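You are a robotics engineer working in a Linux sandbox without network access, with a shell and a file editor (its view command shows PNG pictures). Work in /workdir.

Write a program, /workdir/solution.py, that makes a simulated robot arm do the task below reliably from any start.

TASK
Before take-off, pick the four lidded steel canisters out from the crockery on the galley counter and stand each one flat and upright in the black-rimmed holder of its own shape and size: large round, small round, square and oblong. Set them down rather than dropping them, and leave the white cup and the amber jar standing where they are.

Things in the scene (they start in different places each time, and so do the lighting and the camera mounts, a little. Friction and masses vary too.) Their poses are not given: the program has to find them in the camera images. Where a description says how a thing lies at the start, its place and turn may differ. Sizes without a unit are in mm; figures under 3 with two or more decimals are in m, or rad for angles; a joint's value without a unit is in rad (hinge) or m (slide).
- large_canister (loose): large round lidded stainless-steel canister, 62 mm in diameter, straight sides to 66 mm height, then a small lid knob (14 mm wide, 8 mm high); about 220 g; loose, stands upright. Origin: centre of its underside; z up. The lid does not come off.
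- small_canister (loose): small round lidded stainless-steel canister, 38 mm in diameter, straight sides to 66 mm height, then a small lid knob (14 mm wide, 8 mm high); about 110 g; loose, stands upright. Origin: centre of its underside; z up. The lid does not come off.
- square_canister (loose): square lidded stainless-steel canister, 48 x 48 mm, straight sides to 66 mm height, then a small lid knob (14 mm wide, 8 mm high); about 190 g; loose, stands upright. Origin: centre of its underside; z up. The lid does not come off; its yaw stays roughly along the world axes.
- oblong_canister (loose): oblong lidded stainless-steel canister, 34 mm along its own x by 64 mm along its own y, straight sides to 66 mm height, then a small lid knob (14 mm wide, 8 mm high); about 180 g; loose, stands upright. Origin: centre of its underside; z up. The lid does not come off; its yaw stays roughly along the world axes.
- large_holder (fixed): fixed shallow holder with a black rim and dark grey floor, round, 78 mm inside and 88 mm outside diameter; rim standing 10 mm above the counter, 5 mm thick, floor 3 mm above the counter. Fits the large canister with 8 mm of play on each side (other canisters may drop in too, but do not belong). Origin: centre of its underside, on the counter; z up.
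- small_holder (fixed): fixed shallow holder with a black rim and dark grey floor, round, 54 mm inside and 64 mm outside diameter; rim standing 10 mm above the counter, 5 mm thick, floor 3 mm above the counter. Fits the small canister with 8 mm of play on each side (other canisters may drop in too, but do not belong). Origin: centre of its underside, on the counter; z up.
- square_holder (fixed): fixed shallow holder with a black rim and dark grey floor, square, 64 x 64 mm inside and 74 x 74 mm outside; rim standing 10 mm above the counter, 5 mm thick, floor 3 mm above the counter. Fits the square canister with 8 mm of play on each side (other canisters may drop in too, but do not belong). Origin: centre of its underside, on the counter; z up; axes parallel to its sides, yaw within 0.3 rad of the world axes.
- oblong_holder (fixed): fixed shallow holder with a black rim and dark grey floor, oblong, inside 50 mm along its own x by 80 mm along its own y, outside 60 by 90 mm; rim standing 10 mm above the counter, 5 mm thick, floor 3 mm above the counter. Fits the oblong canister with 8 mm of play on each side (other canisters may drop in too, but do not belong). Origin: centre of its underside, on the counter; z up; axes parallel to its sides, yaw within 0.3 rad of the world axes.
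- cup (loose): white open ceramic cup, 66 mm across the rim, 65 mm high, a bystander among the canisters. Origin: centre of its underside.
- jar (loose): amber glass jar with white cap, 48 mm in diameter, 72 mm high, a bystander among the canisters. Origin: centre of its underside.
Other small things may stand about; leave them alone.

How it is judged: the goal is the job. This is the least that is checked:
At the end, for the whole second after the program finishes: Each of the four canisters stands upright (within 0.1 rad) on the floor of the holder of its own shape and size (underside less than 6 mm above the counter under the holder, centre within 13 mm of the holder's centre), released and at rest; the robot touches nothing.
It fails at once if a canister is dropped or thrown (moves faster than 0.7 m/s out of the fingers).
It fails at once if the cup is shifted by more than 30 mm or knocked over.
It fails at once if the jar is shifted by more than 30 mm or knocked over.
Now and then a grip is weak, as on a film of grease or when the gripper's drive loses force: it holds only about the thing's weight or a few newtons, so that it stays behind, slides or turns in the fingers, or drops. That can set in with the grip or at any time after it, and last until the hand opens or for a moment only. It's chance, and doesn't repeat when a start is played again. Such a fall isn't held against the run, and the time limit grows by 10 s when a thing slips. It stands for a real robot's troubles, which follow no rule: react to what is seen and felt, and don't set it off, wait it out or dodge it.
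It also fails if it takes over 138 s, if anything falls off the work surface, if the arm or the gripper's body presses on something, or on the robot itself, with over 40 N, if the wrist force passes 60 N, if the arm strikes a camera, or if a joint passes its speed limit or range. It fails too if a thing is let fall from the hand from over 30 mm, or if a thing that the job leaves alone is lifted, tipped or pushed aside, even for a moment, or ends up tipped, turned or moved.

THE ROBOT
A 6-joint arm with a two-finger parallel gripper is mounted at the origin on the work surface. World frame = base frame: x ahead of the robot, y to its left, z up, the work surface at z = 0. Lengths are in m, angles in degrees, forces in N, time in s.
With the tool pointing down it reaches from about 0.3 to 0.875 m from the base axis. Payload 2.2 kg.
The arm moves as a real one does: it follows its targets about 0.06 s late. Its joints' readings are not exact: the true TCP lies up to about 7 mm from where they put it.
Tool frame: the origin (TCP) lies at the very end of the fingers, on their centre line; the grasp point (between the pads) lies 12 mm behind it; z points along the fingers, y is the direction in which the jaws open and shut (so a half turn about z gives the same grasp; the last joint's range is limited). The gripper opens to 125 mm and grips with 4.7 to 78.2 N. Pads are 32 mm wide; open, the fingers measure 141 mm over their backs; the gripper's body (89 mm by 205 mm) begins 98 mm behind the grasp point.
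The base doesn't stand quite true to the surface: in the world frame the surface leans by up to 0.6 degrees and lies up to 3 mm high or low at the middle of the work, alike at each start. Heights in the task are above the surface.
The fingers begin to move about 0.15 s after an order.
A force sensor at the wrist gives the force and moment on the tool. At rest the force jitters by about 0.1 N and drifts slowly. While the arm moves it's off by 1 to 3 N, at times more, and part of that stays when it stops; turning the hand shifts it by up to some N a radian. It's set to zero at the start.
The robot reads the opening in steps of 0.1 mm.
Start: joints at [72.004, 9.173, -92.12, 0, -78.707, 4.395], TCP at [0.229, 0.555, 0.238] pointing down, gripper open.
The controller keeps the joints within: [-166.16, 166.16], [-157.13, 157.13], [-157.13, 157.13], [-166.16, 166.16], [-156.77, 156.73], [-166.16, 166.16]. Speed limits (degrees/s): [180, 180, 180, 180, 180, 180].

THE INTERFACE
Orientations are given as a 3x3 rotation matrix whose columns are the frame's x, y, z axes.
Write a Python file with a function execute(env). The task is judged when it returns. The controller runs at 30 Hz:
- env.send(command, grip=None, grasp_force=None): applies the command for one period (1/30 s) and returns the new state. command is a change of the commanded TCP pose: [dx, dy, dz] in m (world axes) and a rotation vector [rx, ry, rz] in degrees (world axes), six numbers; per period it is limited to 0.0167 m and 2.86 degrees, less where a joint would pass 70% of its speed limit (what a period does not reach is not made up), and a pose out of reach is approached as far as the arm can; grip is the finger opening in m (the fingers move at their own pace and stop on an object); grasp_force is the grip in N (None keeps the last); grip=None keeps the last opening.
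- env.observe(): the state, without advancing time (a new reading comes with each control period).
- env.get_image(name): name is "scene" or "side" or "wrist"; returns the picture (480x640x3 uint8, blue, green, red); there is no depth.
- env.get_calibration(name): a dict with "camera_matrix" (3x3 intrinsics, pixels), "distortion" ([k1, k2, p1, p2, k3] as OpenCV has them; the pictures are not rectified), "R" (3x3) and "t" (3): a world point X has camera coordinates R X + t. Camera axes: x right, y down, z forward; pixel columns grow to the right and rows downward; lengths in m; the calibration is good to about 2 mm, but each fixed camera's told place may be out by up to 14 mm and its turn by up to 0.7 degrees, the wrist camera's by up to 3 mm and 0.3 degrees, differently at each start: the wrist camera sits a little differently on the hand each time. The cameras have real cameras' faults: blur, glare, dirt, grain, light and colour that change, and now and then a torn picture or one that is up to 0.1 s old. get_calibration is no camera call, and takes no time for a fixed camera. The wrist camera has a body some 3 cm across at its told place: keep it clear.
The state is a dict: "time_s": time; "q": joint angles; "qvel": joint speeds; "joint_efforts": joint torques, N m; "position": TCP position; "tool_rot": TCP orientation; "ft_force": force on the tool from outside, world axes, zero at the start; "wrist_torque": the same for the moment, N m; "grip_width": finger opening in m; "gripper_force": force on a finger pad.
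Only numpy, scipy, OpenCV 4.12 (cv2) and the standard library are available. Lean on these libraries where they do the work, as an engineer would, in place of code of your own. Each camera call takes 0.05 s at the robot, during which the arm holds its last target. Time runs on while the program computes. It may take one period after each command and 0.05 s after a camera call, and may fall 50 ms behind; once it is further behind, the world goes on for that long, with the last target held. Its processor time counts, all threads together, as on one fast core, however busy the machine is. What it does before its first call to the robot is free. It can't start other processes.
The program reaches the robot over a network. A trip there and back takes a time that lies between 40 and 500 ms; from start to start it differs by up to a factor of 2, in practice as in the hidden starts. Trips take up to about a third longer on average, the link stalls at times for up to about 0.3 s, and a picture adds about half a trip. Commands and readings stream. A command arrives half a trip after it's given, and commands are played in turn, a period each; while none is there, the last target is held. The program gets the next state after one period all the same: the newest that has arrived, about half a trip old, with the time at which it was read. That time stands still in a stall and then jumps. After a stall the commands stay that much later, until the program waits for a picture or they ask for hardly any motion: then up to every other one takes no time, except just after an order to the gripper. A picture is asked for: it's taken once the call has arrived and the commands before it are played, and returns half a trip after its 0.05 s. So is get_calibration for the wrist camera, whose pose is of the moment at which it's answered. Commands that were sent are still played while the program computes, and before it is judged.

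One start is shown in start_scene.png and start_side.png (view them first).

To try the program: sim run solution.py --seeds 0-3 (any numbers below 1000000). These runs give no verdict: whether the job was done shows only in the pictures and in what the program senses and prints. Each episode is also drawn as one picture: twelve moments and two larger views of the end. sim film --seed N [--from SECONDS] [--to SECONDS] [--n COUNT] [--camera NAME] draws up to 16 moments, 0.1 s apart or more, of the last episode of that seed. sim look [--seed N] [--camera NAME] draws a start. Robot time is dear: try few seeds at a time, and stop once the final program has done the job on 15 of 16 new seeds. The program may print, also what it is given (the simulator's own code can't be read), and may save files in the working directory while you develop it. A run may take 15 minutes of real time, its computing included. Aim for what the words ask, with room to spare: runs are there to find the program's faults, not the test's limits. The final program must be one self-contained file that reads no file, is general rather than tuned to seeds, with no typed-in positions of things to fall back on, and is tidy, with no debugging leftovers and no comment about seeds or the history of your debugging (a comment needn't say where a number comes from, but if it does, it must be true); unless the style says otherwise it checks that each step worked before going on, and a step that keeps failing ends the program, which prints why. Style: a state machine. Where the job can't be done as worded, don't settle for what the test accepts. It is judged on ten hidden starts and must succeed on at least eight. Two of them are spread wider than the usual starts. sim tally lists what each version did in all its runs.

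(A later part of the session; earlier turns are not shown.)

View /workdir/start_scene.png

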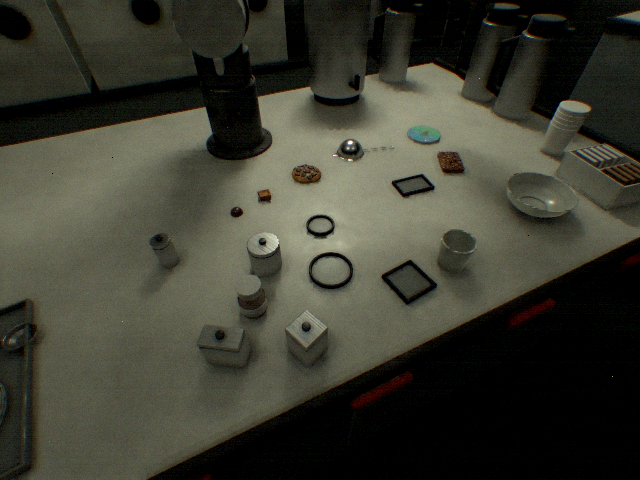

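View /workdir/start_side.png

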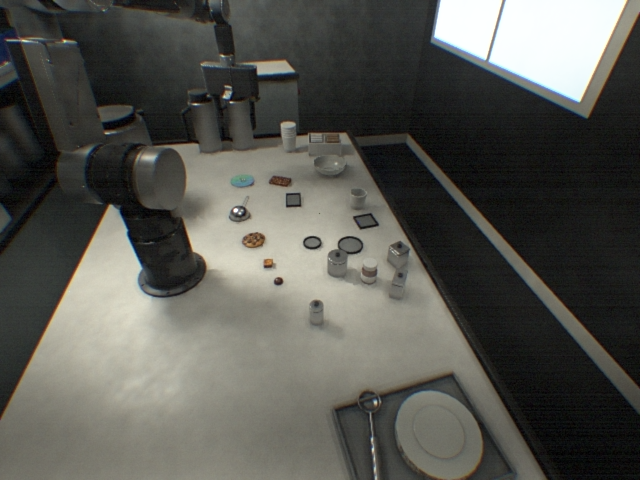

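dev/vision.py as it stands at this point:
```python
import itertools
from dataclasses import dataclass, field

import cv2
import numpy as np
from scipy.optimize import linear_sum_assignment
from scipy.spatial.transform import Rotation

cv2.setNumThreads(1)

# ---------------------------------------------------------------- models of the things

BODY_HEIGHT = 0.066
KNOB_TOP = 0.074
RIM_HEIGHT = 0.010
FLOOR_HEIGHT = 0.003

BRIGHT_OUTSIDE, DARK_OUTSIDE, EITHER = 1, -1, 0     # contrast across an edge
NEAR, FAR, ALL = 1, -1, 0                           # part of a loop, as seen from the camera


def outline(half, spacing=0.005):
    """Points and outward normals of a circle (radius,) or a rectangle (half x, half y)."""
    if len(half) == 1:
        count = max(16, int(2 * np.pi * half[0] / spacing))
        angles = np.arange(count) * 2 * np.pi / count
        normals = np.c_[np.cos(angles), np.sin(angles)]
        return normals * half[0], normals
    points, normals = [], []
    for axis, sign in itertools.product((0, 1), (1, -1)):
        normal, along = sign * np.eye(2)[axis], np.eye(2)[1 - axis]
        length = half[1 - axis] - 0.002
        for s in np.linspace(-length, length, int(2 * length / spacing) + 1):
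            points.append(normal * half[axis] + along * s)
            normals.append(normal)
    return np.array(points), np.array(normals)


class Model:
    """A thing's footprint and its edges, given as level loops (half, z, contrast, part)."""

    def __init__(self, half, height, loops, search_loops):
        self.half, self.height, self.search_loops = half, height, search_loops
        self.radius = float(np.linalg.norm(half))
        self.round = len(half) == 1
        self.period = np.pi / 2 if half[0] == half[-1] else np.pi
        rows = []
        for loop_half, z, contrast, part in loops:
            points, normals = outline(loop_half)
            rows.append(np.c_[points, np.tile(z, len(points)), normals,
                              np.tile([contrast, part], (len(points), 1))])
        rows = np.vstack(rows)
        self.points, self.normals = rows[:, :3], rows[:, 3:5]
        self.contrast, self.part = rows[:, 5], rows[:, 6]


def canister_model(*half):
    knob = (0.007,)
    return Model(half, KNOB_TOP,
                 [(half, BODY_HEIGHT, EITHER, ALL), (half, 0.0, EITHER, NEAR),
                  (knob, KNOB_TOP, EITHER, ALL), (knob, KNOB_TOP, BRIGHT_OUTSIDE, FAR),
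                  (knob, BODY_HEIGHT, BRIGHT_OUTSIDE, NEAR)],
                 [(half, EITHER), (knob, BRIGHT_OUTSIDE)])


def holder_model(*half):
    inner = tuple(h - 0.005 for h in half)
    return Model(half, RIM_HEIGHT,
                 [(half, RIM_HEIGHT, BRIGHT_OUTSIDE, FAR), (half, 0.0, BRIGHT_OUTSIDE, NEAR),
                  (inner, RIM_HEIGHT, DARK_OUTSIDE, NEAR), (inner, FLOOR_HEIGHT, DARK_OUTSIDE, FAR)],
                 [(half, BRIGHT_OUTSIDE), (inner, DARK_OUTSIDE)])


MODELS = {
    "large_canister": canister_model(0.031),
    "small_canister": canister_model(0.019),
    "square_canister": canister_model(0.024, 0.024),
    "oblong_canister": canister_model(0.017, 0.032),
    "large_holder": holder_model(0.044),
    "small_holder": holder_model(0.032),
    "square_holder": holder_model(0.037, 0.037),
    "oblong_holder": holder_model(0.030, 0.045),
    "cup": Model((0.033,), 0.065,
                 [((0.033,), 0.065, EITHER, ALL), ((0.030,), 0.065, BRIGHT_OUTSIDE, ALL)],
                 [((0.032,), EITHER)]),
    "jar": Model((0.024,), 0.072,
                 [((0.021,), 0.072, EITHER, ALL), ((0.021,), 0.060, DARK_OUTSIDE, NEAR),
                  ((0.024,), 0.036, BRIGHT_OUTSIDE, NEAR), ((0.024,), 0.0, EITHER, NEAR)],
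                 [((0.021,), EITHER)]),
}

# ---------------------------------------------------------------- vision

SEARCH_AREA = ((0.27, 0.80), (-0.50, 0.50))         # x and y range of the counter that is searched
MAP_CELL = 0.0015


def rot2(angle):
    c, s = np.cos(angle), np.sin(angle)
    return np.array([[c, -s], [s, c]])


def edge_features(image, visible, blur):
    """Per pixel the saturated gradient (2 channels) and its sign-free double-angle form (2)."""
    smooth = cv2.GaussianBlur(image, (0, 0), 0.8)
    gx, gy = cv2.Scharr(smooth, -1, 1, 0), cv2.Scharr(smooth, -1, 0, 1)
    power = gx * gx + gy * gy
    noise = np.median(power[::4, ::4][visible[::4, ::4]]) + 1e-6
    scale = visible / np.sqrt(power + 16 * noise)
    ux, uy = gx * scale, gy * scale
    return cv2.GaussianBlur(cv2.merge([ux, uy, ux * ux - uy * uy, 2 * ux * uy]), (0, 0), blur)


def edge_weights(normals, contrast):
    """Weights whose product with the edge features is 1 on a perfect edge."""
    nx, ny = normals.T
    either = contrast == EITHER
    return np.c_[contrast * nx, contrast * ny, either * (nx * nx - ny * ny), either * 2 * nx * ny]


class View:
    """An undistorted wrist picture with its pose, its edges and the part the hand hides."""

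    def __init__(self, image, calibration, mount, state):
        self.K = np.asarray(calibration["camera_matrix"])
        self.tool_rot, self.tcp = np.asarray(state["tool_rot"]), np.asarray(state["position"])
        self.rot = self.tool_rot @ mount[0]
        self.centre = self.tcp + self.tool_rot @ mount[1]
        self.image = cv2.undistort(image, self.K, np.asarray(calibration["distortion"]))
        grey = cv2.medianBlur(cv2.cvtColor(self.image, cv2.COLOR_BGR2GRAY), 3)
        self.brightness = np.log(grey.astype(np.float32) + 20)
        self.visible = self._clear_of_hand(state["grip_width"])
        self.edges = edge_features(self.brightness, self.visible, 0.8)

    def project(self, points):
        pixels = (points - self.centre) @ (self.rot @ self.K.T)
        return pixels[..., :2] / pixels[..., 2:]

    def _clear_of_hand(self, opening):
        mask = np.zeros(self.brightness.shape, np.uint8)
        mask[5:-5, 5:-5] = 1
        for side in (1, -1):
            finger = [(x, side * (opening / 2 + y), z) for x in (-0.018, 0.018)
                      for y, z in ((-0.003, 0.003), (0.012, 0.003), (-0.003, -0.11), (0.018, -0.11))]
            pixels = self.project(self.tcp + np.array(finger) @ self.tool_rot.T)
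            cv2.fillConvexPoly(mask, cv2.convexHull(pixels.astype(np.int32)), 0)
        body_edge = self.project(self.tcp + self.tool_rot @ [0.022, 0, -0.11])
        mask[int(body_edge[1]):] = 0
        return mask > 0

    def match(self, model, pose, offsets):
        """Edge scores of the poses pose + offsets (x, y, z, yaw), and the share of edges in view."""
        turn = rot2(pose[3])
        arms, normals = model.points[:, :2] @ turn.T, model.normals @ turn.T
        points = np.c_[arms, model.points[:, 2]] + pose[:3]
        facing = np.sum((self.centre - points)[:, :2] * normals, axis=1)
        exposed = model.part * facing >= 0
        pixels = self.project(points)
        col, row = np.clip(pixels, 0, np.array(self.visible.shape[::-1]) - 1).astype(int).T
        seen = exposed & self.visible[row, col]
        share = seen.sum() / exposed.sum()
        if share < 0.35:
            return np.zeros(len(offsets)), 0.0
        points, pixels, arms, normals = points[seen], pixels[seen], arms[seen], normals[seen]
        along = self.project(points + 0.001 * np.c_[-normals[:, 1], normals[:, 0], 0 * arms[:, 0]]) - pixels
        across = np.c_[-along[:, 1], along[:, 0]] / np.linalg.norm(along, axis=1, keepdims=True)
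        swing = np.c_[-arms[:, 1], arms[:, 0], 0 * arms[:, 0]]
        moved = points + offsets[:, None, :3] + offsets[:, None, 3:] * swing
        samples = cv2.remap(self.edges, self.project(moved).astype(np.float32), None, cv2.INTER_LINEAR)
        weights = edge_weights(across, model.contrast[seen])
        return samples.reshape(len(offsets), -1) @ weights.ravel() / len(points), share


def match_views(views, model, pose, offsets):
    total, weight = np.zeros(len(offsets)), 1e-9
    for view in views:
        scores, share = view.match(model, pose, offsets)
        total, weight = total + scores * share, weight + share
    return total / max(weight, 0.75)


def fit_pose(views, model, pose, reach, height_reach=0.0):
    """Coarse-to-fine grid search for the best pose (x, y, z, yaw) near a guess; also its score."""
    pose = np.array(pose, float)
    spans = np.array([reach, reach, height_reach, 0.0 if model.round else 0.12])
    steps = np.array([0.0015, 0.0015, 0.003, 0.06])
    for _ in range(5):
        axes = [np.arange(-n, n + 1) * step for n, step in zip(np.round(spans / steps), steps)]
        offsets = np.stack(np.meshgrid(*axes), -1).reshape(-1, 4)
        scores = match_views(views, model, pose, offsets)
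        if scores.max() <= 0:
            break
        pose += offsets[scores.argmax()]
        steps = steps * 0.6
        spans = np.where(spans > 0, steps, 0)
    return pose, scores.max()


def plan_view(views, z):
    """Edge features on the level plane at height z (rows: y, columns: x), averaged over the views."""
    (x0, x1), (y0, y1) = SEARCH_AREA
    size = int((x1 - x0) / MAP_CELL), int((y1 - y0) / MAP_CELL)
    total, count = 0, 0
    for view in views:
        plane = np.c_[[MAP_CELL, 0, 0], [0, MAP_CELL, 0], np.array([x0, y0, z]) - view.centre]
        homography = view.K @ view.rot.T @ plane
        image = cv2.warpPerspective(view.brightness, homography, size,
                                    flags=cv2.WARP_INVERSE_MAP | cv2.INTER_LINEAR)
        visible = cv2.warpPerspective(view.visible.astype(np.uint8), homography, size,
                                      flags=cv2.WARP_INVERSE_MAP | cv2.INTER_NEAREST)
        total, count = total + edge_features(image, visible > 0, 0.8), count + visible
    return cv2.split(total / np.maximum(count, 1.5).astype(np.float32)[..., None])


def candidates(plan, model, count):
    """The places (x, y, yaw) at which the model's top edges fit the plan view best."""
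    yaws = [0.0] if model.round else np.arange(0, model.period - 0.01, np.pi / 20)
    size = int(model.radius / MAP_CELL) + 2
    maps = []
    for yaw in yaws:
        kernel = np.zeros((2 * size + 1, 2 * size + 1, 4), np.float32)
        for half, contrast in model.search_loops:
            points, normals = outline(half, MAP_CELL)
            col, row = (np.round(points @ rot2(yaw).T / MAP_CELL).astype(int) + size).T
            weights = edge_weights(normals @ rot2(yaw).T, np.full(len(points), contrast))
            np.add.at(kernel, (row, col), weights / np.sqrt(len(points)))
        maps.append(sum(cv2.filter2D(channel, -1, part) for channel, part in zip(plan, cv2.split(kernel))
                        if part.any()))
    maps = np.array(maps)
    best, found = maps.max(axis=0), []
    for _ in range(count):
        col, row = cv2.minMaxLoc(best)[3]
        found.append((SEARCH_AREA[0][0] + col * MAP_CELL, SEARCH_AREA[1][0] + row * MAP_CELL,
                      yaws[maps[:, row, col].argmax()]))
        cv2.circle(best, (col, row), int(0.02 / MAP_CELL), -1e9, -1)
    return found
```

```bash
cd /workdir; rm data/c1.pkl; cat > solution.py <<'E'
"""Stand four steel canisters in the holders of their own shape and size.

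Everything is found with the wrist camera, by fitting 3D edge models to its pictures.
A state machine (class Job) runs the work:

    SURVEY -> CHOOSE -> INSPECT -> GRASP -> LIFT -> CARRY -> ALIGN -> SET_DOWN -> VERIFY -> CHOOSE ...

A canister that slips or is badly placed leads through RECOVER or SURVEY to a new pick.
"""
import itertools
from collections import Counter, namedtuple
from enum import Enum, auto

import cv2
import numpy as np
from scipy.optimize import linear_sum_assignment
from scipy.spatial.transform import Rotation

cv2.setNumThreads(1)

# ---------------------------------------------------------------- models of the things

BODY_HEIGHT = 0.066
KNOB_TOP = 0.074
RIM_HEIGHT = 0.010
FLOOR_HEIGHT = 0.003

BRIGHT_OUTSIDE, DARK_OUTSIDE, EITHER = 1, -1, 0     # contrast across an edge
NEAR, FAR, ALL = 1, -1, 0                           # part of a loop, as seen from the camera


def rot2(angle):
    c, s = np.cos(angle), np.sin(angle)
    return np.array([[c, -s], [s, c]])


def outline(half, spacing=0.005):
    """Points and outward normals of a circle (radius,) or a rectangle (half x, half y)."""
    if len(half) == 1:
        count = max(16, int(2 * np.pi * half[0] / spacing))
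        angles = np.arange(count) * 2 * np.pi / count
        normals = np.c_[np.cos(angles), np.sin(angles)]
        return normals * half[0], normals
    points, normals = [], []
    for axis, sign in itertools.product((0, 1), (1, -1)):
        normal, along = sign * np.eye(2)[axis], np.eye(2)[1 - axis]
        length = half[1 - axis] - 0.001
        for s in np.linspace(-length, length, int(2 * length / spacing) + 1):
            points.append(normal * half[axis] + along * s)
            normals.append(normal)
    return np.array(points), np.array(normals)


class Model:
    """A thing's footprint and edges. Its poses are arrays (x, y, z of the underside, yaw).

    loops are level edge loops (half, z, contrast, part); top_loops (half, contrast) are those
    that the coarse search looks for at search_height.
    """

    def __init__(self, half, loops, top_loops, search_height):
        self.half, self.top_loops, self.search_height = half, top_loops, search_height
        self.radius = float(np.linalg.norm(half))
        self.round = len(half) == 1
        self.period = np.pi / 2 if half[0] == half[-1] else np.pi
        rows = []
        for loop_half, z, contrast, part in loops:
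            points, normals = outline(loop_half)
            rows.append(np.c_[points, np.tile(z, len(points)), normals,
                              np.tile([contrast, part], (len(points), 1))])
        rows = np.vstack(rows)
        self.points, self.normals = rows[:, :3], rows[:, 3:5]
        self.contrast, self.part = rows[:, 5], rows[:, 6]

    def footprint(self, pose):
        return outline(self.half)[0] @ rot2(pose[3]).T + pose[:2]


TALL, FLAT = 0.068, 0.007                           # heights of the two coarse search planes


def canister_model(*half):
    knob = (0.007,)
    return Model(half,
                 [(half, BODY_HEIGHT, EITHER, ALL), (half, 0.0, EITHER, NEAR),
                  (knob, KNOB_TOP, EITHER, ALL), (knob, KNOB_TOP, BRIGHT_OUTSIDE, FAR),
                  (knob, BODY_HEIGHT, BRIGHT_OUTSIDE, NEAR)],
                 [(half, EITHER), (knob, BRIGHT_OUTSIDE)], TALL)


def holder_model(*half):
    inner = tuple(h - 0.005 for h in half)
    return Model(half,
                 [(half, RIM_HEIGHT, BRIGHT_OUTSIDE, FAR), (half, 0.0, BRIGHT_OUTSIDE, NEAR),
                  (inner, RIM_HEIGHT, DARK_OUTSIDE, NEAR), (inner, FLOOR_HEIGHT, DARK_OUTSIDE, FAR)],
                 [(half, BRIGHT_OUTSIDE), (inner, DARK_OUTSIDE)], FLAT)


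MODELS = {
    "large_canister": canister_model(0.031),
    "small_canister": canister_model(0.019),
    "square_canister": canister_model(0.024, 0.024),
    "oblong_canister": canister_model(0.017, 0.032),
    "large_holder": holder_model(0.044),
    "small_holder": holder_model(0.032),
    "square_holder": holder_model(0.037, 0.037),
    "oblong_holder": holder_model(0.030, 0.045),
    "cup": Model((0.033,),
                 [((0.033,), 0.065, EITHER, ALL), ((0.030,), 0.065, BRIGHT_OUTSIDE, ALL)],
                 [((0.032,), EITHER)], TALL),
    "jar": Model((0.024,),
                 [((0.021,), 0.072, EITHER, ALL), ((0.021,), 0.060, DARK_OUTSIDE, NEAR),
                  ((0.024,), 0.036, BRIGHT_OUTSIDE, NEAR), ((0.024,), 0.0, EITHER, NEAR)],
                 [((0.021,), EITHER)], TALL),
}
HOLDER_OF = {f"{kind}_canister": f"{kind}_holder" for kind in ("large", "small", "square", "oblong")}
CANISTERS, HOLDERS = list(HOLDER_OF), list(HOLDER_OF.values())
TALL_THINGS = CANISTERS + ["cup", "jar"]

# ---------------------------------------------------------------- vision

MAP_CELL = 0.002
MIN_SCORE = 0.40                                    # edge score below which a thing is not recognised

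Fit = namedtuple("Fit", "pose score")


def edge_features(image, visible):
    """Per pixel the saturated gradient (2 channels) and its sign-free double-angle form (2)."""
    smooth = cv2.GaussianBlur(image, (0, 0), 0.7)
    gx, gy = cv2.Scharr(smooth, -1, 1, 0), cv2.Scharr(smooth, -1, 0, 1)
    power = gx * gx + gy * gy
    noise = np.median(power[visible][::7]) if visible.any() else 0.0
    scale = visible / np.sqrt(power + np.float32(16 * noise + 1e-3))
    ux, uy = gx * scale, gy * scale
    return cv2.GaussianBlur(cv2.merge([ux, uy, ux * ux - uy * uy, 2 * ux * uy]), (0, 0), 0.8)


def edge_weights(normals, contrast):
    """Weights whose product with the edge features is 1 on a perfect edge."""
    nx, ny = normals.T
    either = contrast == EITHER
    return np.c_[contrast * nx, contrast * ny, either * (nx * nx - ny * ny), either * 2 * nx * ny]


def grid(*axes):
    return np.stack(np.meshgrid(*axes), -1).reshape(-1, len(axes)).astype(float)


class View:
    """An undistorted wrist picture with its pose, its edges and the part that the hand hides."""

    def __init__(self, image, calibration, mount, state):
        self.K = np.asarray(calibration["camera_matrix"])
        self.tool_rot, self.tcp = np.asarray(state["tool_rot"]), np.asarray(state["position"])
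        self.rot = self.tool_rot @ mount[0]
        self.centre = self.tcp + self.tool_rot @ mount[1]
        self.image = cv2.undistort(image, self.K, np.asarray(calibration["distortion"]))
        grey = cv2.medianBlur(cv2.cvtColor(self.image, cv2.COLOR_BGR2GRAY), 3)
        self.brightness = np.log(grey.astype(np.float32) + 20)
        self.mask = np.zeros_like(grey)
        self.mask[5:-5, 5:-5] = 1
        self._hide_hand(state["grip_width"])
        self.edges = edge_features(self.brightness, self.mask > 0)

    def project(self, points):
        pixels = (points - self.centre) @ (self.rot @ self.K.T)
        return pixels[..., :2] / pixels[..., 2:]

    def hide(self, points):
        """Leave out the part of the picture covered by the convex body with these corners."""
        cv2.fillConvexPoly(self.mask, cv2.convexHull(self.project(points).astype(np.int32)), 0)

    def _hide_hand(self, opening):
        for side in (1, -1):
            finger = [(x, side * (opening / 2 + y), z) for x in (-0.018, 0.018)
                      for y, z in ((-0.003, 0.003), (0.012, 0.003), (-0.003, -0.11), (0.018, -0.11))]
            self.hide(self.tcp + np.array(finger) @ self.tool_rot.T)
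        body_edge = self.project(self.tcp + self.tool_rot @ [0.022, 0, -0.11])
        self.mask[int(body_edge[1]):] = 0

    def match(self, model, pose, offsets):
        """Edge scores of the poses pose + offsets, and the share of the edges that is in view."""
        turn = rot2(pose[3])
        arms, normals = model.points[:, :2] @ turn.T, model.normals @ turn.T
        points = np.c_[arms, model.points[:, 2]] + pose[:3]
        exposed = model.part * np.sum((self.centre - points)[:, :2] * normals, axis=1) >= 0
        pixels = self.project(points)
        col, row = np.clip(pixels, 0, np.array(self.mask.shape[::-1]) - 1).astype(int).T
        seen = exposed & (self.mask[row, col] > 0)
        share = seen.sum() / exposed.sum()
        if share < 0.3:
            return np.zeros(len(offsets)), 0.0
        points, pixels = points[seen], pixels[seen]
        quarter_turn = np.array([[0, 1, 0], [-1, 0, 0]])
        along = self.project(points + 0.001 * normals[seen] @ quarter_turn) - pixels
        across = along @ quarter_turn[:, :2] / np.linalg.norm(along, axis=1, keepdims=True)
        moved = points + offsets[:, None, :3] + offsets[:, None, 3:] * (arms[seen] @ quarter_turn)
        samples = cv2.remap(self.edges, self.project(moved).astype(np.float32), None, cv2.INTER_LINEAR)
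        weights = edge_weights(across, model.contrast[seen])
        return samples.reshape(len(offsets), -1) @ weights.ravel() / len(points), share


def fit_pose(views, model, guess, reach, height_reach=0.0):
    """Coarse-to-fine grid search for the pose near a guess that fits all the views best."""
    pose = np.array(guess, float)
    sight = np.mean([view.centre for view in views], axis=0) - pose[:3] - [0, 0, model.search_height]
    spans = np.array([reach, reach, height_reach, 0.0 if model.round else 0.12])
    steps = np.array([0.0012, 0.0012, 0.003, 0.06])
    for _ in range(5):
        offsets = grid(*[np.arange(-n, n + 1) * step for n, step in zip(np.round(spans / steps), steps)])
        offsets[:, :2] += offsets[:, 2:3] * sight[:2] / sight[2]    # height varies along the line of sight
        scores = sum(np.multiply(*view.match(model, pose, offsets)) for view in views)
        if scores.max() <= 0:
            return Fit(pose, 0.0)
        pose += offsets[scores.argmax()]
        steps = steps * 0.6
        spans = np.where(spans > 0, steps, 0)
    # Each view's own pose is a little off, so each is scored where it fits best close by.
    slack = np.linspace(-0.002, 0.002, 5)
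    scores, shares = zip(*(view.match(model, pose, grid(slack, slack, [0], [0])) for view in views))
    return Fit(pose, np.max(scores, axis=1) @ shares / max(sum(shares), 0.4 * min(len(views), 3)))


class PlanView:
    """Edge features on the level plane at height z, averaged over the views (rows y, columns x)."""

    def __init__(self, views, area, z):
        self.origin = np.array(area[0])
        size = tuple(((area[1] - self.origin) / MAP_CELL).astype(int))
        total, count = 0, 0
        for view in views:
            plane = np.c_[[MAP_CELL, 0, 0], [0, MAP_CELL, 0], np.r_[self.origin, z] - view.centre]
            warp = view.K @ view.rot.T @ plane
            image = cv2.warpPerspective(view.brightness, warp, size,
                                        flags=cv2.WARP_INVERSE_MAP | cv2.INTER_LINEAR)
            mask = cv2.warpPerspective(view.mask, warp, size, flags=cv2.WARP_INVERSE_MAP)
            total, count = total + edge_features(image, mask > 0), count + mask
        self.channels = cv2.split(total / np.maximum(count, 1.5).astype(np.float32)[..., None])

    def candidates(self, model, count):
        """The places (x, y, yaw) at which the model's top edges fit best."""
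        yaws = [0.0] if model.round else np.arange(0, model.period - 0.01, np.pi / 18)
        size = int(model.radius / MAP_CELL) + 2
        maps = []
        for yaw in yaws:
            kernel = np.zeros((2 * size + 1, 2 * size + 1, 4), np.float32)
            for half, contrast in model.top_loops:
                points, normals = outline(half, MAP_CELL)
                col, row = (np.round(points @ rot2(yaw).T / MAP_CELL).astype(int) + size).T
                weights = edge_weights(normals @ rot2(yaw).T, np.full(len(points), contrast))
                np.add.at(kernel, (row, col), weights / np.sqrt(len(points)))
            maps.append(sum(cv2.filter2D(channel, -1, part, borderType=cv2.BORDER_CONSTANT)
                            for channel, part in zip(self.channels, cv2.split(kernel)) if part.any()))
        maps = np.array(maps)
        best, found = maps.max(axis=0), []
        for _ in range(count):
            col, row = cv2.minMaxLoc(best)[3]
            found.append((*(self.origin + MAP_CELL * np.array([col, row])), yaws[maps[:, row, col].argmax()]))
            cv2.circle(best, (col, row), int(0.02 / MAP_CELL), -1e9, -1)
        return found


def find_things(views, names, area, surface_z, height_reach):
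    """Search an area for things of one height class; each gets a place of its own."""
    plan = PlanView(views, area, surface_z + MODELS[names[0]].search_height)
    sites, fits = [], {}
    for row, name in enumerate(names):
        for x, y, yaw in plan.candidates(MODELS[name], 6):
            fit = fit_pose(views, MODELS[name], (x, y, surface_z, yaw), 0.004, height_reach)
            col = next((i for i, site in enumerate(sites) if np.linalg.norm(site - fit.pose[:2]) < 0.025), None)
            if col is None:
                col = len(sites)
                sites.append(fit.pose[:2])
            if (row, col) not in fits or fit.score > fits[row, col].score:
                fits[row, col] = fit
    scores = np.zeros((len(names), len(sites)))
    for cell, fit in fits.items():
        scores[cell] = fit.score
    return {names[row]: fits[row, col] for row, col in zip(*linear_sum_assignment(-scores))
            if scores[row, col] >= MIN_SCORE}


class Surface:
    """The counter's height as a nearly level plane through the things that stand on it."""

    def __init__(self, poses):
        points = np.array(poses)[:, :3]
        self.middle = points.mean(axis=0)
        spread = points - self.middle
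        damping = 0.02 * np.eye(2)
        self.slope = np.linalg.solve(spread[:, :2].T @ spread[:, :2] + damping, spread[:, :2].T @ spread[:, 2])

    def z(self, place):
        return self.middle[2] + (place[:2] - self.middle[:2]) @ self.slope


# ---------------------------------------------------------------- planning

PAD_HALF_WIDTH = 0.016
FINGER_THICKNESS = 0.011
PICK_GAPS = (0.013, 0.008)                          # between pad and canister on the way down
RELEASE_GAP = 0.007
GOOD_CLEARANCE = 0.020
MAX_TWIST = np.radians(105)                         # of the hand against the arm's own direction

Grasp = namedtuple("Grasp", "pick_yaw place_yaw width opening clearance cost")


def finger_clearance(place, yaw, opening, obstacles):
    """Least distance from the fingers of a hand at this place and yaw to the obstacle points."""
    local = np.abs((obstacles - place[:2]) @ rot2(yaw))
    outside = local - [PAD_HALF_WIDTH, opening / 2 + FINGER_THICKNESS]
    return np.linalg.norm(np.maximum(outside, 0), axis=1).min()


def hand_yaws(model, pose, quarter):
    """Reachable hand yaws that meet a thing squarely; quarter 0 closes along its y, 1 along its x."""
    step = np.pi / 18 if model.round else model.period
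    yaws = pose[3] + quarter * np.pi / 2 + step * np.arange(-36, 37)
    return yaws[np.abs(yaws - np.arctan2(pose[1], pose[0])) <= MAX_TWIST]


def plan_grasp(model, start, goal, obstacles, present_yaw):
    """The grasp with room for the fingers at both ends of the move and with the least turning."""
    options = []
    for quarter in ((0,) if model.half[0] == model.half[-1] else (0, 1)):
        width = 2 * model.half[-1 + quarter]
        places = [(yaw, finger_clearance(goal, yaw, width + 2 * RELEASE_GAP, obstacles))
                  for yaw in hand_yaws(model, goal, quarter)]
        for pick_yaw, gap in itertools.product(hand_yaws(model, start, quarter), PICK_GAPS):
            pick_room = finger_clearance(start, pick_yaw, width + 2 * gap, obstacles)
            for place_yaw, place_room in places:
                shortfall = sum(max(GOOD_CLEARANCE - room, 0) ** 2 for room in (pick_room, place_room))
                turning = 0.5 * abs(pick_yaw - present_yaw) + abs(place_yaw - pick_yaw) + 0.2 * abs(place_yaw)
                cost = 3e4 * shortfall + turning + 200 * (PICK_GAPS[0] - gap)
                options.append(Grasp(pick_yaw, place_yaw, width, width + 2 * gap, min(pick_room, place_room), cost))
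    return min(options, key=lambda grasp: grasp.cost)


def plan_route(start, goal, radius, tall, flat, area):
    """A smooth level route for a disc, round the tall discs (x, y, r) and if it can round the flat ones.

    Returns its points, or None if there is no way through.
    """
    t = np.linspace(0, 1, 40)[:, None]
    shifts = grid(*[np.linspace(-0.18, 0.18, 7)] * 2)
    first = (2 * start + goal) / 3 + shifts[:, None, None]
    second = (start + 2 * goal) / 3 + shifts[None, :, None]
    routes = (1 - t) ** 3 * start + 3 * t * (1 - t) * ((1 - t) * first + t * second) + t ** 3 * goal
    routes = routes.reshape(-1, len(t), 2)
    steps = np.diff(routes, axis=1)
    lengths = np.linalg.norm(steps, axis=2)

    def room(discs):
        return np.min([np.linalg.norm(routes - (x, y), axis=2) - r for x, y, r in discs], axis=0) - radius

    tall_room = room(tall)
    needed = min(0.015, tall_room[0, 0] - 0.001, tall_room[0, -1] - 0.001)
    inside = np.all((routes >= area[0]) & (routes <= area[1]), axis=(1, 2))
    usable = inside & (tall_room.min(axis=1) >= needed)
    if needed < 0.006 or not usable.any():
        return None
    weights = 1 + 2 * (room(flat) < 0) + 100 * np.maximum(0.04 - tall_room, 0)
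    bending = np.linalg.norm(np.diff(steps, axis=1), axis=2).sum(axis=1)
    cost = np.sum(lengths * weights[:, 1:], axis=1) + 3 * bending
    return routes[np.where(usable, cost, np.inf).argmin()]


# ---------------------------------------------------------------- the robot

RATE = 30
FREE_SPEED, CARRY_SPEED, VERTICAL_SPEED, CREEP_SPEED = 0.42, 0.22, 0.14, 0.012
ACCELERATION = 1.0
TURN_SPEED = np.radians(78)
GRIP_FORCE = 30.0
TOUCH_FORCE = 2.0
BUMP_FORCE = 8.0


def pointing_down(yaw):
    c, s = np.cos(yaw), np.sin(yaw)
    return np.array([[c, s, 0], [s, -c, 0], [0, 0, -1]])


class Robot:
    """Smooth, watched moves of the downward hand, the gripper and the wrist camera."""

    def __init__(self, env):
        self.env = env
        self.state = env.observe()
        asked_at = self.time
        self.calibration = env.get_calibration("wrist")
        self.state = env.observe()
        self.trip = self.time - asked_at
        self.mount = None
        self._adopt_measured_pose()
        self.yaw = np.arctan2(self.rot[1, 0], self.rot[0, 0])

    @property
    def time(self):
        return self.state["time_s"]

    @property
    def position(self):
        return np.array(self.state["position"])

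    @property
    def width(self):
        return self.state["grip_width"]

    @property
    def force(self):
        return np.array(self.state["ft_force"])

    def _adopt_measured_pose(self):
        self.target, self.rot = self.position, np.array(self.state["tool_rot"])

    def _step(self, target, rot):
        """Command one period; tells whether a fresh reading came back."""
        turn = Rotation.from_matrix(rot @ self.rot.T).as_rotvec(degrees=True)
        before = self.time
        self.state = self.env.send([*(target - self.target), *turn])
        self.target, self.rot = target, rot
        return self.time > before

    def hold(self):
        return self._step(self.target, self.rot)

    def settle(self, free=True):
        """Wait until the arm has played its commands and is still. A free arm is then at its target."""
        start, still = self.time, 0
        while still < 3 and self.time < start + self.trip + 1.5:
            if self.hold():
                waited = self.time - start - self.trip
                arrived = waited > (0.1 if np.linalg.norm(self.position - self.target) < 0.002 else 0.5)
                still = still + 1 if arrived and np.abs(self.state["qvel"]).max() < 1.0 else 0
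        if free:
            self._adopt_measured_pose()

    def follow(self, points, yaw=None, speed=FREE_SPEED, stop=None):
        """Run a minimum-jerk move through the points and settle. False if stop() cut it short."""
        points = np.vstack([self.target, points])
        distance = np.r_[0, np.cumsum(np.linalg.norm(np.diff(points, axis=0), axis=1) + 1e-9)]
        start_yaw, turn = self.yaw, 0.0 if yaw is None else yaw - self.yaw
        duration = max(1.875 * distance[-1] / speed, np.sqrt(5.8 * distance[-1] / ACCELERATION),
                       1.875 * abs(turn) / TURN_SPEED, 0.3)
        t = np.linspace(0, 1, int(duration * RATE) + 2)[1:]
        for share in t ** 3 * (10 - 15 * t + 6 * t * t):
            self.yaw = start_yaw + share * turn
            self._step(np.array([np.interp(share * distance[-1], distance, axis) for axis in points.T]),
                       pointing_down(self.yaw))
            if stop and stop():
                self.settle(free=False)
                return False
        self.settle()
        return not (stop and stop())

    def move(self, place, z, yaw=None, speed=FREE_SPEED, stop=None):
        return self.follow([[place[0], place[1], z]], yaw, speed, stop)

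    def rise(self, z, stop=None):
        return self.move(self.target, z, speed=VERTICAL_SPEED, stop=stop)

    def descend(self, z):
        """Go straight down; on bumping into something back off and return False."""
        rest = self.force[2]
        if self.move(self.target, z, speed=VERTICAL_SPEED, stop=lambda: self.force[2] - rest > BUMP_FORCE):
            return True
        self.rise(self.position[2] + 0.004)
        return False

    def touch_down(self, lowest_z, speed=CREEP_SPEED):
        """Creep down until the load is carried from below; returns the TCP height there, or None."""
        rest, fresh, touched_z = self.force[2], True, None
        while touched_z is None and self.target[2] > lowest_z:
            fresh = self._step(self.target - [0, 0, fresh * speed / RATE], self.rot)
            if self.force[2] - rest > TOUCH_FORCE:
                touched_z = self.position[2]
                self._step(np.r_[self.target[:2], touched_z - 0.0005], self.rot)
        self.settle(free=False)
        if touched_z is None and self.force[2] - rest > TOUCH_FORCE:
            touched_z = self.position[2]
        return touched_z

    def order_grip(self, opening):
        self.state = self.env.send(np.zeros(6), grip=opening, grasp_force=GRIP_FORCE)

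    def grip(self, opening):
        """Move the fingers and wait until they have arrived or stopped on something."""
        self.order_grip(opening)
        start, widths = self.time, []
        while self.time < start + self.trip + 2.5:
            if self.hold():
                widths.append(self.width)
                stopped = len(widths) >= 5 and np.ptp(widths[-5:]) < 0.0003
                pressing = opening < self.width and self.state["gripper_force"] > 0.5 * GRIP_FORCE
                if abs(self.width - opening) < 0.001 or stopped and (pressing or self.time > start + self.trip + 0.9):
                    return

    def look(self):
        """A wrist view; the arm must be at rest."""
        image = self.env.get_image("wrist")
        if self.mount is None:
            self.calibration = self.env.get_calibration("wrist")
            state = self.env.observe()
            to_tool, to_world = np.transpose(state["tool_rot"]), np.transpose(self.calibration["R"])
            self.mount = to_tool @ to_world, to_tool @ (-to_world @ self.calibration["t"] - state["position"])
        self.state = self.env.observe()
        return View(image, self.calibration, self.mount, self.state)


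# ---------------------------------------------------------------- the job

SURVEY_AREA = np.array([(0.27, -0.50), (0.79, 0.50)])
SURVEY_STOPS = [(0.51, 0.34), (0.62, 0.22), (0.49, 0.08), (0.62, -0.07), (0.51, -0.21), (0.62, -0.33)]
SURVEY_HEIGHT = 0.32
HOVER_HEIGHT = 0.115                                # of the fingertips, clear of everything they pass
GRASP_HEIGHT = 0.030                                # of the fingertips above a canister's underside
LOW_CARRY, HIGH_CARRY = 0.052, 0.115                # of a carried canister's underside
WIDTH_TOLERANCE = 0.004
SLIDE_TOLERANCE = 0.007
SEATED_OFFSET = 0.0075
MAX_FAILURES = 4
TIME_LIMIT = 138.0


class State(Enum):
    SURVEY = auto()
    CHOOSE = auto()
    INSPECT = auto()
    GRASP = auto()
    LIFT = auto()
    CARRY = auto()
    ALIGN = auto()
    SET_DOWN = auto()
    VERIFY = auto()
    RECOVER = auto()
    DONE = auto()
    FAILED = auto()


class Job:
    """The state machine: each state has a method of its name, which returns the next state."""

    def __init__(self, env):
        self.robot = Robot(env)
        self.poses = {}                 # where each thing was last seen
        self.surface = None
        self.seated = set()
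        self.failures = Counter()
        self.name = None                # the canister being worked on
        self.plan = None                # its Grasp
        self.hang = GRASP_HEIGHT        # how far its underside is below the fingertips
        self.route = None

    def run(self):
        self.state = State.SURVEY
        while self.state not in (State.DONE, State.FAILED):
            self.state = getattr(self, self.state.name.lower())()
        if self.state is State.DONE:
            self.say("all four canisters stand in their holders")

    # ---- helpers

    @property
    def model(self):
        return MODELS[self.name]

    @property
    def holder(self):
        return HOLDER_OF[self.name]

    def say(self, text):
        print(f"[{self.robot.time:6.1f} s] {text}")

    def retry(self, reason, next_state):
        """Note that this step failed; go on to next_state unless it keeps failing."""
        self.failures[self.name, self.state] += 1
        self.say(f"{self.state.name} failed: {reason}")
        if self.failures[self.name, self.state] < MAX_FAILURES:
            return next_state
        self.say(f"giving up: {self.state.name} failed {MAX_FAILURES} times")
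        if next_state is State.RECOVER:
            self.put_down_here()
        return State.FAILED

    def plan_for(self, name):
        obstacles = np.vstack([MODELS[other].footprint(self.poses[other]) for other in TALL_THINGS if other != name])
        return plan_grasp(MODELS[name], self.poses[name], self.poses[HOLDER_OF[name]], obstacles, self.robot.yaw)

    def discs(self, names):
        return [(*self.poses[name][:2], MODELS[name].radius) for name in names if name not in (self.name, self.holder)]

    def grip_lost(self):
        return abs(self.robot.width - self.plan.width) > WIDTH_TOLERANCE

    def recognise(self, fit_in):
        """Apply fit_in to a new view, and to another if the first is no good; the Fit or None."""
        for _ in range(2):
            fit = fit_in(self.robot.look())
            if fit and fit.score >= MIN_SCORE:
                return fit
        return None

    def fit_held(self, view):
        """The canister's pose in the fingers, allowing for its having slid down."""
        quarter = abs(self.plan.width - 2 * self.model.half[-1]) > WIDTH_TOLERANCE
        guesses = [np.r_[view.tcp - [0, 0, GRASP_HEIGHT + slide], self.robot.yaw + quarter * np.pi / 2]
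                   for slide in (0.0, 0.012, 0.024)]
        return max((fit_pose([view], self.model, guess, 0.007, 0.006) for guess in guesses), key=lambda fit: fit.score)

    def fit_standing(self, view):
        """The canister's pose near where it was last known to be."""
        place = self.poses[self.name]
        found = find_things([view], [self.name], np.array([place[:2] - 0.075, place[:2] + 0.075]), place[2], 0.0)
        fit = found.get(self.name)
        return fit if fit and np.linalg.norm(fit.pose[:2] - place[:2]) < 0.05 else None

    def release(self):
        robot = self.robot
        robot.grip(self.plan.width + 2 * RELEASE_GAP)
        robot.rise(max(self.surface.z(robot.target) + HOVER_HEIGHT, robot.target[2]))

    def put_down_here(self):
        """Empty the hand without letting anything fall, and rise clear."""
        robot = self.robot
        if robot.width > 0.005:
            robot.touch_down(self.surface.z(robot.target) + GRASP_HEIGHT - 0.004, 2 * CREEP_SPEED)
            self.release()
        else:
            robot.rise(max(self.surface.z(robot.target) + HOVER_HEIGHT, robot.target[2]))

    # ---- states

    def survey(self):
        """Look over the whole counter and find everything; the holders need finding only once."""
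        robot = self.robot
        robot.order_grip(0.002)
        views = []
        for stop in sorted(SURVEY_STOPS, key=lambda stop: -stop[1] * np.sign(robot.target[1])):
            robot.move(stop, SURVEY_HEIGHT, 0.0)
            views.append(robot.look())
        if self.surface is None:
            found = find_things(views, HOLDERS, SURVEY_AREA, 0.0, 0.012)
            if len(found) < len(HOLDERS):
                return self.retry(f"cannot find {sorted(set(HOLDERS) - set(found))}", State.SURVEY)
            self.poses = {name: fit.pose for name, fit in found.items()}
            self.surface = Surface(list(self.poses.values()))
        found = find_things(views, TALL_THINGS, SURVEY_AREA, self.surface.middle[2], 0.006)
        if len(found) < len(TALL_THINGS):
            return self.retry(f"cannot find {sorted(set(TALL_THINGS) - set(found))}", State.SURVEY)
        self.poses.update({name: fit.pose for name, fit in found.items()})
        self.surface = Surface([self.poses[name] for name in HOLDERS + CANISTERS])
        self.seated = {name for name in self.seated
                       if np.linalg.norm((self.poses[name] - self.poses[HOLDER_OF[name]])[:2]) < SEATED_OFFSET + 0.003}
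        return State.CHOOSE

    def choose(self):
        """Take next the canister that is handiest: roomy, near and needing little turning."""
        waiting = [name for name in CANISTERS if name not in self.seated]
        if not waiting:
            return State.DONE
        self.name = min(waiting, key=lambda name: self.plan_for(name).cost
                        + 4 * np.linalg.norm(self.poses[name][:2] - self.robot.target[:2]))
        return State.INSPECT

    def inspect(self):
        """Hover over the canister with the fingers set for it, and measure it from close by."""
        robot = self.robot
        for _ in range(3):
            pose, self.plan = self.poses[self.name], self.plan_for(self.name)
            pose[2] = self.surface.z(pose)
            robot.order_grip(self.plan.opening)
            robot.move(pose, pose[2] + HOVER_HEIGHT, self.plan.pick_yaw)
            fit = self.recognise(self.fit_standing)
            if fit is None:
                return self.retry(f"{self.name} does not stand where it should", State.SURVEY)
            self.poses[self.name] = fit.pose
            self.plan = self.plan_for(self.name)
            if np.linalg.norm(fit.pose[:2] - pose[:2]) < 0.012 and abs(self.plan.pick_yaw - robot.yaw) < 0.4:
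                break
        if self.plan.clearance < 0.003:
            return self.retry(f"no room for the fingers beside {self.name} or its holder", State.SURVEY)
        return State.GRASP

    def grasp(self):
        robot, pose = self.robot, self.poses[self.name]
        robot.order_grip(self.plan.opening)
        robot.move(pose, pose[2] + KNOB_TOP + 0.015, self.plan.pick_yaw, VERTICAL_SPEED)
        robot.grip(self.plan.opening)
        if not robot.descend(pose[2] + GRASP_HEIGHT):
            robot.rise(pose[2] + HOVER_HEIGHT)
            return self.retry(f"the fingers bumped into something at {self.name}", State.INSPECT)
        robot.grip(0.0)
        if self.grip_lost():
            held = robot.width
            self.release()
            return self.retry(f"gripped {held * 1000:.0f} mm, which is not {self.name}", State.INSPECT)
        return State.LIFT

    def lift(self):
        """Lift to the height that the way to the holder needs, and see that the canister came along."""
        robot, goal = self.robot, self.poses[self.holder]
        places = np.array([pose[:2] for pose in self.poses.values()])
        area = places.min(axis=0) - 0.01, places.max(axis=0) + 0.01
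        route = plan_route(robot.target[:2], goal[:2], self.model.radius,
                           self.discs(TALL_THINGS), self.discs(HOLDERS), area)
        height = GRASP_HEIGHT + (HIGH_CARRY if route is None else LOW_CARRY)
        if route is None:
            route = np.array([robot.target[:2], goal[:2]])
        self.route = [np.r_[place, self.surface.z(place) + height] for place in route]
        if not robot.rise(self.route[0][2], stop=self.grip_lost):
            return self.retry(f"{self.name} slipped out of the fingers", State.RECOVER)
        held = self.recognise(self.fit_held)
        if held is None or robot.position[2] - held.pose[2] > GRASP_HEIGHT + SLIDE_TOLERANCE:
            return self.retry(f"{self.name} slides in the fingers", State.RECOVER)
        return State.CARRY

    def carry(self):
        if not self.robot.follow(self.route[1:], self.plan.place_yaw, CARRY_SPEED, stop=self.grip_lost):
            return self.retry(f"{self.name} slipped out of the fingers", State.RECOVER)
        return State.ALIGN

    def align(self):
        """Measure the held canister and its holder in one picture and bring them in line."""
        robot = self.robot
        for _ in range(2):
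            view = robot.look()
            held = self.fit_held(view)
            if held.score >= MIN_SCORE:
                break
        else:
            return self.retry(f"{self.name} is not upright in the fingers", State.RECOVER)
        corners = self.model.footprint(held.pose)
        corners = held.pose[:2] + (corners - held.pose[:2]) * 1.1
        view.hide(np.array([(x, y, held.pose[2] + z) for x, y in corners for z in (0, BODY_HEIGHT)]))
        goal = self.poses[self.holder]
        goal[2] = self.surface.z(goal)
        holder = fit_pose([view], MODELS[self.holder], goal, 0.006)
        if holder.score >= MIN_SCORE:
            goal = self.poses[self.holder] = holder.pose
        self.hang = view.tcp[2] - held.pose[2]
        period = self.model.period
        turn = 0.0 if self.model.round else (goal[3] - held.pose[3] + period / 2) % period - period / 2
        if not robot.move(view.tcp[:2] + goal[:2] - held.pose[:2], robot.target[2], robot.yaw + turn,
                          VERTICAL_SPEED, stop=self.grip_lost):
            return self.retry(f"{self.name} slipped out of the fingers", State.RECOVER)
        return State.SET_DOWN

    def set_down(self):
        """Lower until the holder's floor is felt, and let go."""
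        robot, goal = self.robot, self.poses[self.holder]
        robot.descend(goal[2] + self.hang + RIM_HEIGHT + 0.005)
        if self.grip_lost():
            return self.retry(f"{self.name} slipped out of the fingers", State.RECOVER)
        robot.touch_down(goal[2] + FLOOR_HEIGHT + GRASP_HEIGHT - 0.009)
        self.poses[self.name] = np.r_[goal[:2], goal[2] + FLOOR_HEIGHT, goal[3]]
        self.release()
        return State.VERIFY

    def verify(self):
        """See that the released canister stands in the middle of its holder."""
        fit = self.recognise(self.fit_standing)
        if fit is None:
            return self.retry(f"{self.name} does not stand in its holder", State.SURVEY)
        self.poses[self.name] = fit.pose
        offset = np.linalg.norm((fit.pose - self.poses[self.holder])[:2])
        if offset > SEATED_OFFSET:
            return self.retry(f"{self.name} stands {offset * 1000:.0f} mm off centre", State.INSPECT)
        self.seated.add(self.name)
        self.say(f"{self.name} stands in its holder, {offset * 1000:.1f} mm off centre")
        return State.CHOOSE

    def recover(self):
        """After a slip: put down what is still held, and look for the canister below the hand."""
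        self.put_down_here()
        self.poses[self.name][:2] = self.robot.position[:2]
        return State.INSPECT


def execute(env):
    Job(env).run()
E
cat > dev/wrap.py <<'E'

# ---- dev recorder
import pickle as _pk, os as _os, random as _rd, traceback as _tb
class _Rec:
    def __init__(s,env): s.env=env; s.log=[]; s.shots=[]; s.job=None
    def st(s): return getattr(getattr(s.job,'state',None),'name','')
    def send(s,c,**k):
        r=s.env.send(c,**k); s.log.append((s.st(),np.array(c),k,r)); return r
    def observe(s): return s.env.observe()
    def get_calibration(s,n): return s.env.get_calibration(n)
    def get_image(s,n):
        im=s.env.get_image(n); s.shots.append((s.st(),s.job.name,im,s.env.observe(),{k:v.copy() for k,v in s.job.poses.items()})); return im
np.set_printoptions(precision=1,suppress=True,linewidth=170)
_ft=find_things
def find_things(v,names,*a):
    r=_ft(v,names,*a); print('     find',{k[:2]+k[-3:]:f'{f.pose[0]*1e3:.0f} {f.pose[1]*1e3:.0f} {f.pose[2]*1e3:.1f} {f.pose[3]:.2f} s{f.score:.2f}' for k,f in r.items()}); return r
_fh=Job.fit_held
def _fit_held(s,v):
    f=_fh(s,v); print('     held',(v.tool_rot.T@(f.pose[:3]-v.tcp))*1e3,f'{f.score:.2f} w{s.robot.width*1e3:.1f} z{v.tcp[2]*1e3:.0f} clr{s.plan.clearance*1e3:.0f}'); return f
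Job.fit_held=_fit_held
_td=Robot.touch_down
def _touch(s,low,*a):
    z=_td(s,low,*a); print('     touch above lowest',None if z is None else round((z-low)*1e3,1),s.force); return z
Robot.touch_down=_touch
def execute(env):
    rec=_Rec(env); job=Job(rec); rec.job=job
    try: job.run()
    except Exception: print(_tb.format_exc())
    tag='%06x'%_rd.SystemRandom().getrandbits(24)
    _pk.dump(dict(log=rec.log,shots=rec.shots,cal=job.robot.calibration,mount=job.robot.mount,poses=job.poses),open(f'/workdir/data/r_{tag}.pkl','wb'))
    print('saved',tag,'trip',round(job.robot.trip,3))
E
cat > dev/go.sh <<'E'
cd /workdir; cat solution.py dev/wrap.py $2 > dev/run.py; sim run dev/run.py --seeds $1
E
sh dev/go.sh 1-3
```

```text
seed 1: ran (59.17 s, 3.57 s of it while the program computed)
  peaks (forces smoothed over 0.04 s; joint_speed as a share of its limit): {'wrist_N': 19.15, 'joint_speed': 0.31}
  printed:
         find {'lader': '421 3 -3.4 0.00 s0.89', 'smder': '680 -115 -7.4 0.00 s0.80', 'sqder': '697 2 -7.4 0.25 s0.80', 'obder': '562 -208 -7.8 2.89 s0.78'}
         find {'later': '566 25 -3.5 0.00 s0.65', 'smter': '431 180 -3.5 0.00 s0.62', 'sqter': '461 -175 -5.7 0.04 s0.56', 'obter': '511 -315 -6.9 2.86 s0.54', 'cucup': '399 478 -11.5 0.00 s0.45'}
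    [  10.1 s] SURVEY failed: cannot find ['jar']
         find {'later': '565 25 -3.1 0.00 s0.65', 'smter': '431 180 -3.9 0.00 s0.62', 'sqter': '461 -175 -5.8 0.03 s0.58', 'obter': '511 -314 -5.5 2.85 s0.52', 'cucup': '474 257 -4.1 0.00 s0.51', 'jajar': '621 237 -2.8 0.00 s0.61'}
         find {'smter': '429 180 -3.4 0.00 s0.57'}
         held [-2.8 -1.8 38. ] 0.61 w37.4 z79 clr21
    [  27.3 s] LIFT failed: small_canister slides in the fingers
         touch above lowest 4.5 [-1.  -0.7  8.8]
         find {'smter': '430 183 -3.3 0.00 s0.57'}
         held [-3.5 -2.1 37.8] 0.59 w37.4 z79 clr18
    [  36.0 s] LIFT failed: small_canister slides in the fingers
         touch above lowest 4.6 [-1.4 -1.4 10.3]
         find {'smter': '430 187 -3.3 0.00 s0.54'}
         held [-4.5 -1.7 38.2] 0.65 w37.4 z79 clr23
    [  44.7 s] LIFT failed: small_canister slides in the fingers
         touch above lowest 3.8 [-0.9 -1.   8.8]
         find {'smter': '430 190 -3.3 0.00 s0.59'}
         held [-3.5 -2.1 37.6] 0.60 w37.4 z79 clr22
    [  53.4 s] LIFT failed: small_canister slides in the fingers
    [  53.4 s] giving up: LIFT failed 4 times
         touch above lowest 4.6 [-1.4 -1.3 10. ]
    saved 951295 trip 0.042
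seed 2: ran (64.16 s, 2.09 s of it while the program computed)
  peaks (forces smoothed over 0.04 s; joint_speed as a share of its limit): {'wrist_N': 21.34, 'joint_speed': 0.34}
  printed:
         find {'lader': '398 232 -7.2 0.00 s0.92', 'smder': '572 -187 -7.9 0.00 s0.86', 'sqder': '607 138 -6.8 -0.05 s0.82', 'obder': '560 -350 -9.0 -0.02 s0.82'}
         find {'later': '425 -68 -5.4 0.00 s0.71', 'smter': '536 288 -5.4 0.00 s0.68', 'sqter': '483 72 -3.7 1.14 s0.61', 'obter': '458 339 -5.9 0.49 s0.61', 'cucup': '576 -77 -5.1 0.00 s0.54', 'jajar': '429 -251 -7.4 0.00 s0.72'}
         find {'later': '425 -66 -6.6 0.00 s0.66'}
         held [-1.5  0.6 34.5] 0.65 w61.6 z76 clr49
         held [-1.3  0.6 34.5] 0.50 w61.6 z76 clr49
         touch above lowest 9.6 [-1.4 -0.9  3.5]
         find {'later': '400 232 -2.5 0.00 s0.57'}
    [  26.5 s] large_canister stands in its holder, 2.2 mm off centre
         find {'smter': '536 288 -5.8 0.00 s0.64'}
         held [-2.8  0.5 37.2] 0.54 w37.4 z77 clr33
    [  31.7 s] LIFT failed: small_canister slides in the fingers
         touch above lowest 4.6 [-0.8 -0.6  6.7]
         find {'smter': '538 289 -5.8 0.00 s0.64'}
         held [-3.   0.2 37.4] 0.50 w37.4 z77 clr34
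    [  40.8 s] LIFT failed: small_canister slides in the fingers
         touch above lowest 4.7 [-1.9 -1.3  9.3]
         find {'smter': '539 290 -5.8 0.00 s0.64'}
         held [-3.4  0.6 37.4] 0.56 w37.5 z77 clr36
    [  49.6 s] LIFT failed: small_canister slides in the fingers
         touch above lowest 4.2 [ 0.4  0.  -0.7]
         find {'smter': '538 289 -5.8 0.00 s0.65'}
         held [-3.5  0.5 37.8] 0.57 w37.4 z77 clr35
    [  58.4 s] LIFT failed: small_canister slides in the fingers
    [  58.4 s] giving up: LIFT failed 4 times
         touch above lowest 4.7 [-1.9 -1.1  9.1]
    saved b3fea5 trip 0.05
seed 3: ran (51.09 s, 2.5 s of it while the program computed)
  peaks (forces smoothed over 0.04 s; joint_speed as a share of its limit): {'wrist_N': 15.39, 'joint_speed': 0.26}
  printed:
         find {'lader': '377 349 1.5 0.00 s0.91', 'smder': '514 264 -3.6 0.00 s0.85', 'sqder': '526 -207 -8.7 0.09 s0.82', 'obder': '660 -96 -7.1 2.98 s0.82'}
         find {'later': '636 247 -2.6 0.00 s0.68', 'smter': '578 46 -2.3 0.00 s0.68', 'sqter': '405 133 -2.2 0.36 s0.65', 'obter': '569 -341 -6.0 -0.01 s0.66', 'cucup': '530 -37 -2.7 0.00 s0.53', 'jajar': '437 -249 -4.5 0.00 s0.69'}
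         find {'obter': '567 -343 -7.7 -0.01 s0.67'}
         held [-1.9  0.3 39. ] 0.77 w63.9 z75 clr89
    [  18.2 s] LIFT failed: oblong_canister slides in the fingers
         touch above lowest 6.6 [-1.3  0.7  8.5]
         find {'obter': '568 -343 -7.7 -0.01 s0.69'}
         held [-3.3  0.7 37.8] 0.75 w64.0 z75 clr89
    [  27.1 s] LIFT failed: oblong_canister slides in the fingers
         touch above lowest 4.8 [ 1.4 -0.5  4.7]
         find {'obter': '569 -343 -7.7 -0.01 s0.69'}
         held [-2.3  0.2 39. ] 0.74 w63.9 z75 clr89
    [  36.4 s] LIFT failed: oblong_canister slides in the fingers
         touch above lowest 7.0 [-0.9  0.4  6.2]
         find {'obter': '571 -343 -7.8 -0.01 s0.63'}
         held [-3.6  0.7 38.4] 0.75 w64.0 z75 clr89
    [  45.3 s] LIFT failed: oblong_canister slides in the fingers
    [  45.3 s] giving up: LIFT failed 4 times
         touch above lowest 5.0 [-0.1 -0.   5.7]
    saved efcd04 trip 0.058
seed 1 drawn, picture: /workdir/pics/film_9_1.png
seed 2 drawn, picture: /workdir/pics/film_9_2.png
seed 3 drawn, picture: /workdir/pics/film_9_3.png
3 run
```

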